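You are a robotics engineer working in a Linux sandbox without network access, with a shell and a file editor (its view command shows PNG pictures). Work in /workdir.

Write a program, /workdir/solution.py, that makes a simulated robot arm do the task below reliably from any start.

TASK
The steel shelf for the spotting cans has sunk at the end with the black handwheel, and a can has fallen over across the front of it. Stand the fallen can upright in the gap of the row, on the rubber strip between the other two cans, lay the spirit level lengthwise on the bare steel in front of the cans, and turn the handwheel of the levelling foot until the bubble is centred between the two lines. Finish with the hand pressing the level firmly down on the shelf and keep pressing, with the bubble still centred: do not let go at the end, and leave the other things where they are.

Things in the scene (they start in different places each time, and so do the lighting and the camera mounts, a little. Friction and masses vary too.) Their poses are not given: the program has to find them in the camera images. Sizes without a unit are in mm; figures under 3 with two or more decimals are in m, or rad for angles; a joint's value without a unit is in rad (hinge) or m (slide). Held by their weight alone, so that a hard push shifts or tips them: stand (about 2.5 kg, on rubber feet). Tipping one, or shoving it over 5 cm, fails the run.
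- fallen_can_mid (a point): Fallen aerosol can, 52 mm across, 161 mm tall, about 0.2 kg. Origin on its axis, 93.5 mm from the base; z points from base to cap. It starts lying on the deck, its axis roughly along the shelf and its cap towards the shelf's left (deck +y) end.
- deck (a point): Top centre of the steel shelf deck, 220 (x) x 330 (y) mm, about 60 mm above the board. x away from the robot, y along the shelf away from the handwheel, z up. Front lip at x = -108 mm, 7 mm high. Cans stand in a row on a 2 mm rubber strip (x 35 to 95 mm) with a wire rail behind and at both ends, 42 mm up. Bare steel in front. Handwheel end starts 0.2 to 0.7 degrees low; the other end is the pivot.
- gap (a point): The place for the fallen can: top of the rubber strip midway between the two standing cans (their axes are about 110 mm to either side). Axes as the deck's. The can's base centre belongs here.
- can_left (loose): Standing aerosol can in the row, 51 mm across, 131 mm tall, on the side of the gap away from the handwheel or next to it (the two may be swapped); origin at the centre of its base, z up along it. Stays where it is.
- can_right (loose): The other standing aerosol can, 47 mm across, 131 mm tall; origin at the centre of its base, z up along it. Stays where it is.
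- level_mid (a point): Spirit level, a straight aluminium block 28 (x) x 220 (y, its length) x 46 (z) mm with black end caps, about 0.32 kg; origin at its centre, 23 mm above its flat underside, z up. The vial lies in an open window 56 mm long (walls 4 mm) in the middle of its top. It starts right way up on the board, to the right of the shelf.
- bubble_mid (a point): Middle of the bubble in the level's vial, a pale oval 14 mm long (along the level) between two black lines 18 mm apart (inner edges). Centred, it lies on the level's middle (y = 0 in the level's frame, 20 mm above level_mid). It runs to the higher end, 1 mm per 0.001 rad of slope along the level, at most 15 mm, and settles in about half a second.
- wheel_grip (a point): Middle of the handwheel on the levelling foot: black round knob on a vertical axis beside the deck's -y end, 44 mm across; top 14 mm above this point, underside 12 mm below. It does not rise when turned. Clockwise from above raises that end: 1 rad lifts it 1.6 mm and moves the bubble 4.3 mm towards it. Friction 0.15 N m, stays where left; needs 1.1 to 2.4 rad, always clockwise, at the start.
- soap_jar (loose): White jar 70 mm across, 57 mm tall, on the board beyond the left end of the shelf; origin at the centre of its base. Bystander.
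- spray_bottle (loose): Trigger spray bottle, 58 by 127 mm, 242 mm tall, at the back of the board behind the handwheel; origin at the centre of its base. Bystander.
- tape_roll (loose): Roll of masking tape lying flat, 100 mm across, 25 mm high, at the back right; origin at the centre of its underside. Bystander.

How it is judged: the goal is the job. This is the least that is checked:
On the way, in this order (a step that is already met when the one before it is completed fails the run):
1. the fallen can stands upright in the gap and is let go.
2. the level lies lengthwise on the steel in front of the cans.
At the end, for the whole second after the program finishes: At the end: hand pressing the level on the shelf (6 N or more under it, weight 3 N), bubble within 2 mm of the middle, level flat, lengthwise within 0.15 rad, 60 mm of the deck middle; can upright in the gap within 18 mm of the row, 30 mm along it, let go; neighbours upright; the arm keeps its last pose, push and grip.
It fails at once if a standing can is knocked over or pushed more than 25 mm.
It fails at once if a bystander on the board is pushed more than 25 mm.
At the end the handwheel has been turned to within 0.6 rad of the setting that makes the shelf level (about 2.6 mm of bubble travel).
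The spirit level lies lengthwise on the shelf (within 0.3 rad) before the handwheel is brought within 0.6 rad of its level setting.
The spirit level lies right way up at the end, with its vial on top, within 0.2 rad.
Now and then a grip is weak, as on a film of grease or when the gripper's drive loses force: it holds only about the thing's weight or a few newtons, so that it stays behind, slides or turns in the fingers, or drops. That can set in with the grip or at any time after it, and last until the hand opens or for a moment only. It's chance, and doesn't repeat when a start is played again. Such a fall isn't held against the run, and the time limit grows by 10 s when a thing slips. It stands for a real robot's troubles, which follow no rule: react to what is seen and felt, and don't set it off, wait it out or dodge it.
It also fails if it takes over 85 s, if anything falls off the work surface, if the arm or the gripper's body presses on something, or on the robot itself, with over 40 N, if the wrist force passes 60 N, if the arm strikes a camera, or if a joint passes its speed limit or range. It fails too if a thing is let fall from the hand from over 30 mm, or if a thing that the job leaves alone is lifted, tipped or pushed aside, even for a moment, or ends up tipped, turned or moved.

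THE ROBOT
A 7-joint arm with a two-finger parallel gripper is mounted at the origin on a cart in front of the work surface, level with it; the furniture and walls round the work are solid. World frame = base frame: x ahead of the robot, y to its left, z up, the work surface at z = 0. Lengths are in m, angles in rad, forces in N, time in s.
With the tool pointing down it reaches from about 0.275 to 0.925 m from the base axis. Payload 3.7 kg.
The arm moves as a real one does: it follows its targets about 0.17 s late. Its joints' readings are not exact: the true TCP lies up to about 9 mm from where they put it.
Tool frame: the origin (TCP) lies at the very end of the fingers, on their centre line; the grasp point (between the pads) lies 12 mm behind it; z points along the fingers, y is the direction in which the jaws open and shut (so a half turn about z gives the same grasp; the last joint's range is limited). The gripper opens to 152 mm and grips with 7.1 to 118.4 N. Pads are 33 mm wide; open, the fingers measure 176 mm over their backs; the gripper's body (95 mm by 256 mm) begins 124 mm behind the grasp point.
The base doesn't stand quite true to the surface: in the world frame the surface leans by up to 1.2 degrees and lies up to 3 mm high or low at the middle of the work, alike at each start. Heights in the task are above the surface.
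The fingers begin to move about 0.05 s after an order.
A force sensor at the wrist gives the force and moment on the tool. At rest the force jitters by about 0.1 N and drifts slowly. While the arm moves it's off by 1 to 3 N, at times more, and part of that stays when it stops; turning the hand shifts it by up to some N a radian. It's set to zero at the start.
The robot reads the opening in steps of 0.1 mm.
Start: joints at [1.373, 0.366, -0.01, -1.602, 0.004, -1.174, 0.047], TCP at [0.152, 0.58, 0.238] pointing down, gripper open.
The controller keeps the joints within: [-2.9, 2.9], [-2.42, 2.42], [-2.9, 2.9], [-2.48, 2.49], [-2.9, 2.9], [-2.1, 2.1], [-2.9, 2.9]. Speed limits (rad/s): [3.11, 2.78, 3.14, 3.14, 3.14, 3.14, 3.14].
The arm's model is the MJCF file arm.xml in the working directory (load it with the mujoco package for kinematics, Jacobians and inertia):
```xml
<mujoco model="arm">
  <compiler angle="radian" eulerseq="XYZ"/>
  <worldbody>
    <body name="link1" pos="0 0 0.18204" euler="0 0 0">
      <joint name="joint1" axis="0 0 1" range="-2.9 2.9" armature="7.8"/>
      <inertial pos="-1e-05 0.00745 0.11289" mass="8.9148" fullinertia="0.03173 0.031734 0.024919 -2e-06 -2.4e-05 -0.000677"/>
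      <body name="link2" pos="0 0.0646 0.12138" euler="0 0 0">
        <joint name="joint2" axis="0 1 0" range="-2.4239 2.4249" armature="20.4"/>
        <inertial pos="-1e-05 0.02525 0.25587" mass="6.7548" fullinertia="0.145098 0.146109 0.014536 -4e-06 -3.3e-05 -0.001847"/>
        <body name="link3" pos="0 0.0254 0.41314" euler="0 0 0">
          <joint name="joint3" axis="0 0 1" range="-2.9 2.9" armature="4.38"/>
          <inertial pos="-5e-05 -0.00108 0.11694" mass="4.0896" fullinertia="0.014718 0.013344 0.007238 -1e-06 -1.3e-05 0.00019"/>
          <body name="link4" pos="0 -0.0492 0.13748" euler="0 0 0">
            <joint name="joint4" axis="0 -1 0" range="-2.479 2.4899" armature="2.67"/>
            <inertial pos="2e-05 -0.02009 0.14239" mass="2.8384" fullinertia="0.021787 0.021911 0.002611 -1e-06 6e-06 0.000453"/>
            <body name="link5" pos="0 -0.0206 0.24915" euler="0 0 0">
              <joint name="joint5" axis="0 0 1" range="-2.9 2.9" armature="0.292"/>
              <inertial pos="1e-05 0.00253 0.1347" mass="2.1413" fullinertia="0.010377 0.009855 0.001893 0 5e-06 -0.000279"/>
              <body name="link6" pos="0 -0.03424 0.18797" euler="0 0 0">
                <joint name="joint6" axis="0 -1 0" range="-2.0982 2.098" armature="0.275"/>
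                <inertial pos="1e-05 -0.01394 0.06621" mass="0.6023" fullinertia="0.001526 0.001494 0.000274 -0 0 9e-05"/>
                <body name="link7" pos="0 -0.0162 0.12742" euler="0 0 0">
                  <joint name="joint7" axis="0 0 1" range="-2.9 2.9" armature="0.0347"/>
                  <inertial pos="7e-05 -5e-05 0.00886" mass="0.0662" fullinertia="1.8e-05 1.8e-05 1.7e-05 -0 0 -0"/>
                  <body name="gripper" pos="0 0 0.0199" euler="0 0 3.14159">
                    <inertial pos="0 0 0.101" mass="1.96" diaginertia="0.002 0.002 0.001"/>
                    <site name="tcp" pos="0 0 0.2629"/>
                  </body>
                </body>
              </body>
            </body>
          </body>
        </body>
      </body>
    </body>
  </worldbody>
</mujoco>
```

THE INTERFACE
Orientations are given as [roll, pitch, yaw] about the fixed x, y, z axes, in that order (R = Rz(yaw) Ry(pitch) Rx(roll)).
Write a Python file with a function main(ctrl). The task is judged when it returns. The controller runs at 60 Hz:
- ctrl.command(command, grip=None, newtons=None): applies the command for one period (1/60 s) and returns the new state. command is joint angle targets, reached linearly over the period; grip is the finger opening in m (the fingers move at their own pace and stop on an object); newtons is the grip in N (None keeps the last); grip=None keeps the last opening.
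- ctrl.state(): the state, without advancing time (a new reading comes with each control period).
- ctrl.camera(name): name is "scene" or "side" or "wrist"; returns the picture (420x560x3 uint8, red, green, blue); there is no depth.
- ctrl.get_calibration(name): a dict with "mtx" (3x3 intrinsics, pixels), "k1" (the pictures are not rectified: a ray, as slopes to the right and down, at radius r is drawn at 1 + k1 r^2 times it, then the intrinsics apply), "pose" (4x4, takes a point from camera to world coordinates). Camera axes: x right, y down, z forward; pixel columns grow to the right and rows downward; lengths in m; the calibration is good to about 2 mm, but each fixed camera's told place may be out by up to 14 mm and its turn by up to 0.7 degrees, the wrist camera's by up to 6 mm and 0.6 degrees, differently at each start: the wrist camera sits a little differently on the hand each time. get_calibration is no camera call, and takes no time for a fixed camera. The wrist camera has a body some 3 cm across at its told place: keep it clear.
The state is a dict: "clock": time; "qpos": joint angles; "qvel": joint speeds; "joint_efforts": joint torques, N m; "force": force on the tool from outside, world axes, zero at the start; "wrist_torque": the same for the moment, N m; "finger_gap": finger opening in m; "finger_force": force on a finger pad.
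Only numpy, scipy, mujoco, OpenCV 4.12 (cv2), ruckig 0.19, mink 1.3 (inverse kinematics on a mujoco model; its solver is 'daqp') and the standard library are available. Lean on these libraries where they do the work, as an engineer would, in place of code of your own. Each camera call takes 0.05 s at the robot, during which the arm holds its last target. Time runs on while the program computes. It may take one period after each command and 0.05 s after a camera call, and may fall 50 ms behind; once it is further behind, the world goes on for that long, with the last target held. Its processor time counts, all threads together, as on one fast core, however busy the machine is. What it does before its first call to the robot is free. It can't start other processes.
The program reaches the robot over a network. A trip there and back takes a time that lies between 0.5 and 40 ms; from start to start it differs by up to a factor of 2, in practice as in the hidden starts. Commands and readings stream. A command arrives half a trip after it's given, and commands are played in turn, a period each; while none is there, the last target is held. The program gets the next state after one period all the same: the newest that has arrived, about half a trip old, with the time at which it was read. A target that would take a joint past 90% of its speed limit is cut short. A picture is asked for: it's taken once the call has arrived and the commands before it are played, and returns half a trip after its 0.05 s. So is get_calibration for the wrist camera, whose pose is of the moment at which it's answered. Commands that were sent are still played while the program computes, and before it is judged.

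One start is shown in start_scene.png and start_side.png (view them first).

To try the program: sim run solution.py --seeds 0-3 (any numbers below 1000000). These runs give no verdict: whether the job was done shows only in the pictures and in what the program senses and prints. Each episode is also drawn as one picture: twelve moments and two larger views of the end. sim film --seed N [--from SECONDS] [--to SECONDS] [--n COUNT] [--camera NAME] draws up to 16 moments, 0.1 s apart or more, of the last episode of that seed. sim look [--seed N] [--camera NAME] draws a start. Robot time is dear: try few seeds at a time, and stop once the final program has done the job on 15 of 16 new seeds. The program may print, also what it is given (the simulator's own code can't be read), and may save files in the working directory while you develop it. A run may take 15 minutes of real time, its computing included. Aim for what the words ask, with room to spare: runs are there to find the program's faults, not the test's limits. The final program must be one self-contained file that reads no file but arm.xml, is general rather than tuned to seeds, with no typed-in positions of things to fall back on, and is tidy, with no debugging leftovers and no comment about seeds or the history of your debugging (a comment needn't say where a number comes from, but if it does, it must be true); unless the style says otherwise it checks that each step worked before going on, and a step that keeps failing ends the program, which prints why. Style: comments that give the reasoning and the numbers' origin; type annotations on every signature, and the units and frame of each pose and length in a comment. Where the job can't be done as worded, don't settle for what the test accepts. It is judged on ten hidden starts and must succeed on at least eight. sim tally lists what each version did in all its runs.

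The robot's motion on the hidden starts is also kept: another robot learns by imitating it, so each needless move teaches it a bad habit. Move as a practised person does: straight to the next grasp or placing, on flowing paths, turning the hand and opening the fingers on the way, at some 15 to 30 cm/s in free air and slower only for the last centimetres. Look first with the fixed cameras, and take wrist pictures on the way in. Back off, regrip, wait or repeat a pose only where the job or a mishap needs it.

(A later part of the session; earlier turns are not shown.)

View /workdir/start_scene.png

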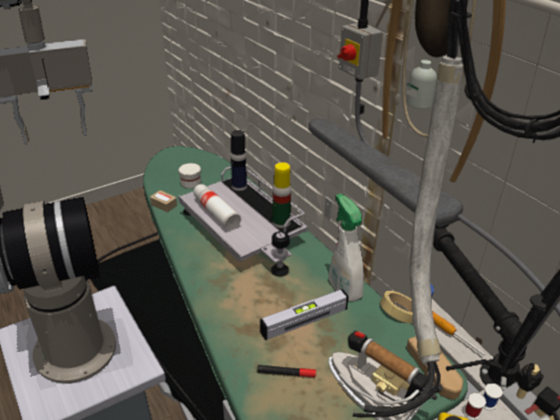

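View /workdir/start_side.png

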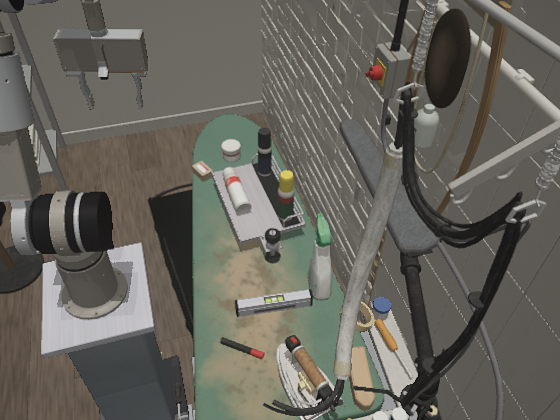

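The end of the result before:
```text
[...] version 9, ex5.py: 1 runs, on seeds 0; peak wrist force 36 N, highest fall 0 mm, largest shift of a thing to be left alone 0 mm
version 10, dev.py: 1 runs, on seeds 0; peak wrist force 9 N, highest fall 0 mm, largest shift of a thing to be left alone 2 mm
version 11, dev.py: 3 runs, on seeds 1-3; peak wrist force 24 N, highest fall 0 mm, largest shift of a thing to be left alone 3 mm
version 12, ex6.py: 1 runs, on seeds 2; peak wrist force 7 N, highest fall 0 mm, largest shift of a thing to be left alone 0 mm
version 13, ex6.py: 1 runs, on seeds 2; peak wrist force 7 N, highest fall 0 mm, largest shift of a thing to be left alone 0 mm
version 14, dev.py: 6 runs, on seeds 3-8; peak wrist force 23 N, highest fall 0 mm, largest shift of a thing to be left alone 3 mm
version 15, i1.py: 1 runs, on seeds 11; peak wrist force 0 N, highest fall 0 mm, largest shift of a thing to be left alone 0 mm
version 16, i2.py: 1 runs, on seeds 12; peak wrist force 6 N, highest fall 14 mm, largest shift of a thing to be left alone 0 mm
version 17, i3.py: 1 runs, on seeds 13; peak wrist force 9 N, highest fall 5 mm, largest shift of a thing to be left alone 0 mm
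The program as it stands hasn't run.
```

```bash
cd /workdir && sed -n 795,930p src.py
```

```bash
cd /workdir && sed -n 1195,1300p src.py
```

View /workdir/start_scene.png

View /workdir/start_side.png

```text
        for _ in range(round(depth / speed / PERIOD) + len(self.WINDOW)):
            self.position = self.position - speed * PERIOD * Z
            self.step()
            if self.force()[2] - np.median(free) > 3.0:
                DBG("touch after", _ * speed * PERIOD, self.tool()[2, 3])
                self.aim_at(np.append(self.position[:2], self.tool()[2, 3]))
                return float(np.median(free))
            free.append(self.state["force"][2])
        DBG("no touch")
        return None


# ---------------------------------------------------------------- the job
ATTEMPTS = 4
ROOM = 0.010             # m kept between the hand and the standing cans
TOUCH_FROM = 0.007       # m; a thing is lowered by feel from this far above where it should rest
CAN_OPENING = 0.070      # m; 9 mm to spare on either side
CAN_RELEASE = 0.064      # m; less, as a finger is then near the neighbour
CAN_RUN_IN = 0.04        # m before the gap at which the can is upright and is looked at
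CAN_HOVER = 0.016        # m between the can's base and the strip on the way into the gap
LEVEL_OPENING = 0.060    # m
LEVEL_PLACE = np.array([-0.040, -0.005, LEVEL_HALF[2]])   # deck frame, m: about the middle of the bare steel
# With the jaws across the level, the wide gripper body reaches over the row and is lower than the
# caps.  Rolled towards the robot by this angle (rad) it clears them by some 15 mm, so the level is
# set down on its front edge and let down flat by the jaws; it would topple only past 0.55 rad.
LEVEL_ROLL = 0.23
KNOB_OPENING = 0.072     # m
KNOB_DEPTH = 0.015       # m of the knob between the pads; shallow, to keep the body above the cans
KNOB_YAW = 1.2           # rad, deck frame; from here the camera sees the knob and the vial at once
BUBBLE_TOLERANCE = 0.001   # m, half of what the task allows
PRESS_OPENING = 0.074    # m; a fingertip on either side of the 56 mm window, with the vial in sight
PRESS_FORCE = (8.0, 25.0)   # N from the hand; the task asks for 3 N on top of the level's weight


def can_grasp(along: float, lean: float, roll: float) -> Array:
    """Tool pose in the can's frame, with the camera on the cap's side and the tips 9 mm past the axis.

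    The fingers cross the axis `along` (m) from the origin, heading `roll` (rad) round from the can's
    x axis, and the hand leans by `lean` (rad) towards the cap.
    """
    square = np.eye(4)
    square[:3, :3] = np.column_stack([Z, -Y, X])
    return pose(along * Z, roll * Z) @ pose(rotvec=lean * Y) @ square @ pose(0.009 * Z)


def lowest_point(frame: Array, half: Array) -> float:
    """Height (m) of the lowest corner of a box of half sizes `half` (m) at a pose."""
    return float(frame[2, 3] - np.abs(frame[2, :3]) @ half)


class Job:
    """The steps of the task, and what is known of the scene.

    The things' poses are kept in the deck frame, so that they gain from each better look at the shelf.
    """

    def __init__(self, ctrl: Any) -> None:
        self.ctrl = ctrl
        self.arm = Arm(ctrl)
        self.calibration = {name: ctrl.get_calibration(name) for name in ("wrist", "side", "scene")}

        # The fingers are the one thing whose place is known exactly, so they calibrate the wrist camera.
        self.mount = correct_mount(self.picture("wrist").within(self.arm.tool()), self.arm.grip)

        # The fixed cameras may be 3 cm out at the shelf, so each is placed relative to the shelf instead.
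        views = {name: self.picture(name) for name in ("side", "scene")}
        rough = search_deck(views["side"])
        decks = {name: fit_deck(view, rough, (0.015, 0.02, 0.003, 0.005, 0.005, 0.05)) for name, view in views.items()}
        self.deck = shifted(decks["side"], (decks["scene"] - decks["side"])[:3, 3] / 2)
        self.deck_measured = False   # by the wrist camera
        fixed = [view.within(decks[name]) for name, view in views.items()]
        self.fixed_poses = {name: view.pose for name, view in zip(views, fixed)}   # deck frame

        self.row = [fit_row_can(fixed, side) for side in (1, -1)]   # deck frame, m
        self.gap = np.array([ROW_X, (self.row[0][1] + self.row[1][1]) / 2, STRIP_TOP])   # deck frame, m
        self.clearance = Clearance(self.row)
        self.can, can_support = search_lying_can(fixed, np.arange(-0.45, 0.46, 0.15))   # deck frame
        self.level, level_support = search_level(fixed)   # deck frame
        self.knob = pose(KNOB_TOP)   # deck frame
        self.bubble = 0.0   # m from the middle of the vial towards deck +y, as last read
        DBG("start", self.row, self.can[:3, 3], can_support, self.level[:3, 3], level_support)
        if min(can_support, level_support) < SUPPORT:
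            raise StepFailed("the fallen can or the level is not found")

    def report(self, text: str) -> None:
        print(f"{self.arm.state['clock']:5.1f} s  {text}")

    def picture(self, name: str) -> View:
        """A picture with the camera's pose as told at the start."""
        told = self.calibration[name]
        image = self.ctrl.camera(name).astype(np.float32)
        return View(image, np.array(told["mtx"]), float(told["k1"]), np.array(told["pose"]))

    def look(self) -> View:
        """A wrist view in the deck frame; the arm should be nearly still."""
        arm = self.arm
        before = np.array(arm.state["qpos"])
        view = replace(self.picture("wrist"), pose=self.mount)
        arm.state = self.ctrl.state()
        # The picture is taken one network trip after the first reading and 0.05 s before the second.
        tool = arm.forward(0.7 * before + 0.3 * np.array(arm.state["qpos"]))
        return replace(view, pose=inv(self.deck) @ tool @ self.mount, hidden=hand_mask(view, arm.state["finger_gap"]))

    def fixed_views(self) -> list[View]:
        """Fresh views from the fixed cameras, in the deck frame."""
        return [replace(self.picture(name), pose=at) for name, at in self.fixed_poses.items()]

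    def go(self, tool: Array, speed: float = FREE_SPEED, grip: float | None = None, stance: Stance | None = None,
           via: tuple[Sequence[float], float] | None = None) -> None:
        """Arm.move with the pose and the via point in the deck frame."""
        self.arm.move(self.deck @ tool, speed, grip, stance, via and (apply(self.deck, via[0]), via[1]))

    def hand(self) -> Array:
        """The tool pose the arm is heading for, in the deck frame."""
        return inv(self.deck) @ self.arm.goal()

    def way_out(self) -> tuple[Sequence[float], float] | None:
        """Via point (deck frame, m) by which a level hand gets clear of the row before it turns down."""
        if self.arm.stance is not HAND_LEVEL:
            return None
        return (min(self.hand()[0, 3], -0.06), self.hand()[1, 3] - 0.02, 0.135), 0.25

    def see_held(self, view: View, held: Array, outline: Outline, plausible: Callable[[View, Array], bool]) -> Array:
        """Pose (tool frame) of the thing in the fingers, which was gripped at `held`."""
        view = replace(view, pose=self.mount)
        seen, support = fit_outline([view], outline, in_jaws(held), (0.004, 0.004, 0.04))
        DBG("held", (inv(held) @ seen)[:3, 3], tilt(inv(held) @ seen), support, plausible(view, seen))
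        if support < SUPPORT or not plausible(view, seen):
            guesses = [pose(rotvec=turn * Y) @ pose((x, 0, z)) @ held for turn in np.arange(-0.8, 0.81, 0.2)
                       for x in np.arange(-0.04, 0.041, 0.01) for z in (0, 0.01, 0.02)]
            guesses = [guess for guess in guesses if plausible(view, guess)]
            seen, support = best_fit([view], outline, guesses, in_jaws, (0.005, 0.005, 0.1))
            DBG("held again", (inv(held) @ seen)[:3, 3], tilt(inv(held) @ seen), support)
            if support < SUPPORT:
                raise Mishap("it has shifted too far in the fingers")
        return seen
```

```text
        return bool(abs(self.level[0, 1]) < 0.08 and np.hypot(x, y) < 0.056 and x < 0 < z)

    def recover_level(self) -> bool:
        """Let go, rise and find the level again; True if it lies in its place."""
        self.let_go(LEVEL_OPENING + 0.01)
        hand = self.hand()
        above = pose((min(hand[0, 3], -0.05), hand[1, 3], 0.16)) @ hand_down(np.arctan2(hand[1, 0], hand[0, 0]))
        self.go(above, grip=0.12)
        self.arm.arrive(0.004)
        views = [self.look()] + self.fixed_views()
        for view in views:
            self.level, support = search_level([view])
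            DBG("refound", self.level[:3, 3], self.level[:3, 1], support)
            if support > 0.6:
                break
        else:
            raise Mishap("the level is not seen lying right way up")
        if not self.level_in_place():
            return False
        self.level = self.level @ pose(rotvec=np.pi * (self.level[1, 1] < 0) * Z)
        self.check_level()
        return True

    # ------------------------------------------------------------ the handwheel, and the press
    def turn_wheel(self) -> None:
        """Turn the knob by what the last reading of the bubble calls for."""
        arm = self.arm
        turn = self.bubble / BUBBLE_PER_RAD   # rad, clockwise
        self.report(f"bubble at {1000 * self.bubble:+.1f} mm: turning {turn:+.2f} rad")
        grip = self.knob @ hand_down(min(KNOB_YAW, turn)) @ pose(KNOB_DEPTH * Z)
        self.go(backed(grip, KNOB_DEPTH + 0.018), 0.2, grip=KNOB_OPENING)
        self.go(grip, 0.1)
        arm.arrive(0.0015)
        free = arm.force()
        arm.close_on(2 * KNOB_RADIUS, 25)
        self.bubble = 0.0   # that reading is used up: whatever happens now, the next step is a new one
        count = max(1, round(abs(turn) / 1.2 / PERIOD))
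        for i in range(count + 30):   # half a second more for the arm to catch up
            # Give way to sideways force beyond the sensor's error, so as not to drag the shelf along.
            push = (arm.force() - free) * [1, 1, 0]
            arm.position = arm.position + unit(push) * max(np.linalg.norm(push) - 3.0, 0) * 0.0004 * PERIOD
            arm.posture = arm.posture + np.eye(7)[6] * turn / count * (i < count)
            arm.step()
            if i % 30 == 29: DBG("   turning", arm.force() - free, arm.state["wrist_torque"][2], arm.state["finger_force"])
        arm.release(KNOB_OPENING, 0.15)
        self.go(backed(self.hand(), KNOB_DEPTH + 0.018), NEAR_SPEED)

    def level_and_press(self) -> None:
        """Turn the wheel, read the bubble on the way to the level, and press the level down."""
        arm = self.arm
        on_top = pose(LEVEL_HALF[2] * Z) @ hand_down(0)
        if abs(self.bubble) > BUBBLE_TOLERANCE:
            self.turn_wheel()
        self.go(backed(self.level @ on_top, 0.028), grip=PRESS_OPENING)
        arm.arrive(0.003)
        self.read_level(self.look())
        if abs(self.bubble) > BUBBLE_TOLERANCE:
            raise Mishap("the bubble is not centred yet")
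        self.go(backed(self.level @ on_top, TOUCH_FROM), 0.08)
        free = arm.lower(TOUCH_FROM + 0.006, 0.008)
        if free is None:
            raise Mishap("the fingertips do not meet the level")
        self.press(free)
        self.read_level(self.look())
        if abs(self.bubble) > 1.5 * BUBBLE_TOLERANCE or not self.level_in_place():
            raise Mishap("the level or its bubble moved under the hand")
        self.report(f"pressing with {arm.force()[2] - free:.1f} N, bubble at {1000 * self.bubble:+.1f} mm")

    def press(self, free: float) -> None:
        """Build up the press until it is steady; `free` is the upward force (N) read without contact."""
        arm = self.arm
        arm.wait(0.15)   # the force goes on rising for a moment after the touch
        steady = 0
        for _ in range(300):
            # The joints stick and slip by some 10 N, so the hand stays still anywhere inside the range.
            force = arm.force()[2] - free
            direction = int(force > PRESS_FORCE[1]) - int(force < PRESS_FORCE[0])
            steady = 0 if direction else steady + 1
            if steady > 15:
                return
            arm.aim_at(arm.position + direction * 0.0015 * PERIOD * Z)
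            arm.step()
            if _ % 10 == 0: DBG("   press", force)
        raise Mishap("the press does not settle")

    def lift_clear(self) -> bool:
        """After a mishap at the wheel or the level, open and rise above both."""
        self.arm.release(PRESS_OPENING, 0.1)
        hand = self.hand()
        self.go(shifted(hand, max(KNOB_TOP[2] + 0.018 - hand[2, 3], 0) * Z), NEAR_SPEED)
        return False

    def run(self) -> None:
        self.persist("standing the can", self.stand_can, self.recover_can)
        self.persist("laying the level", self.lay_level, self.recover_level)
        self.persist("levelling and pressing", self.level_and_press, self.lift_clear)


def main(ctrl: Any) -> None:
    try:
        Job(ctrl).run()
    except StepFailed as failure:
        print(f"Stopped: {failure}")
```

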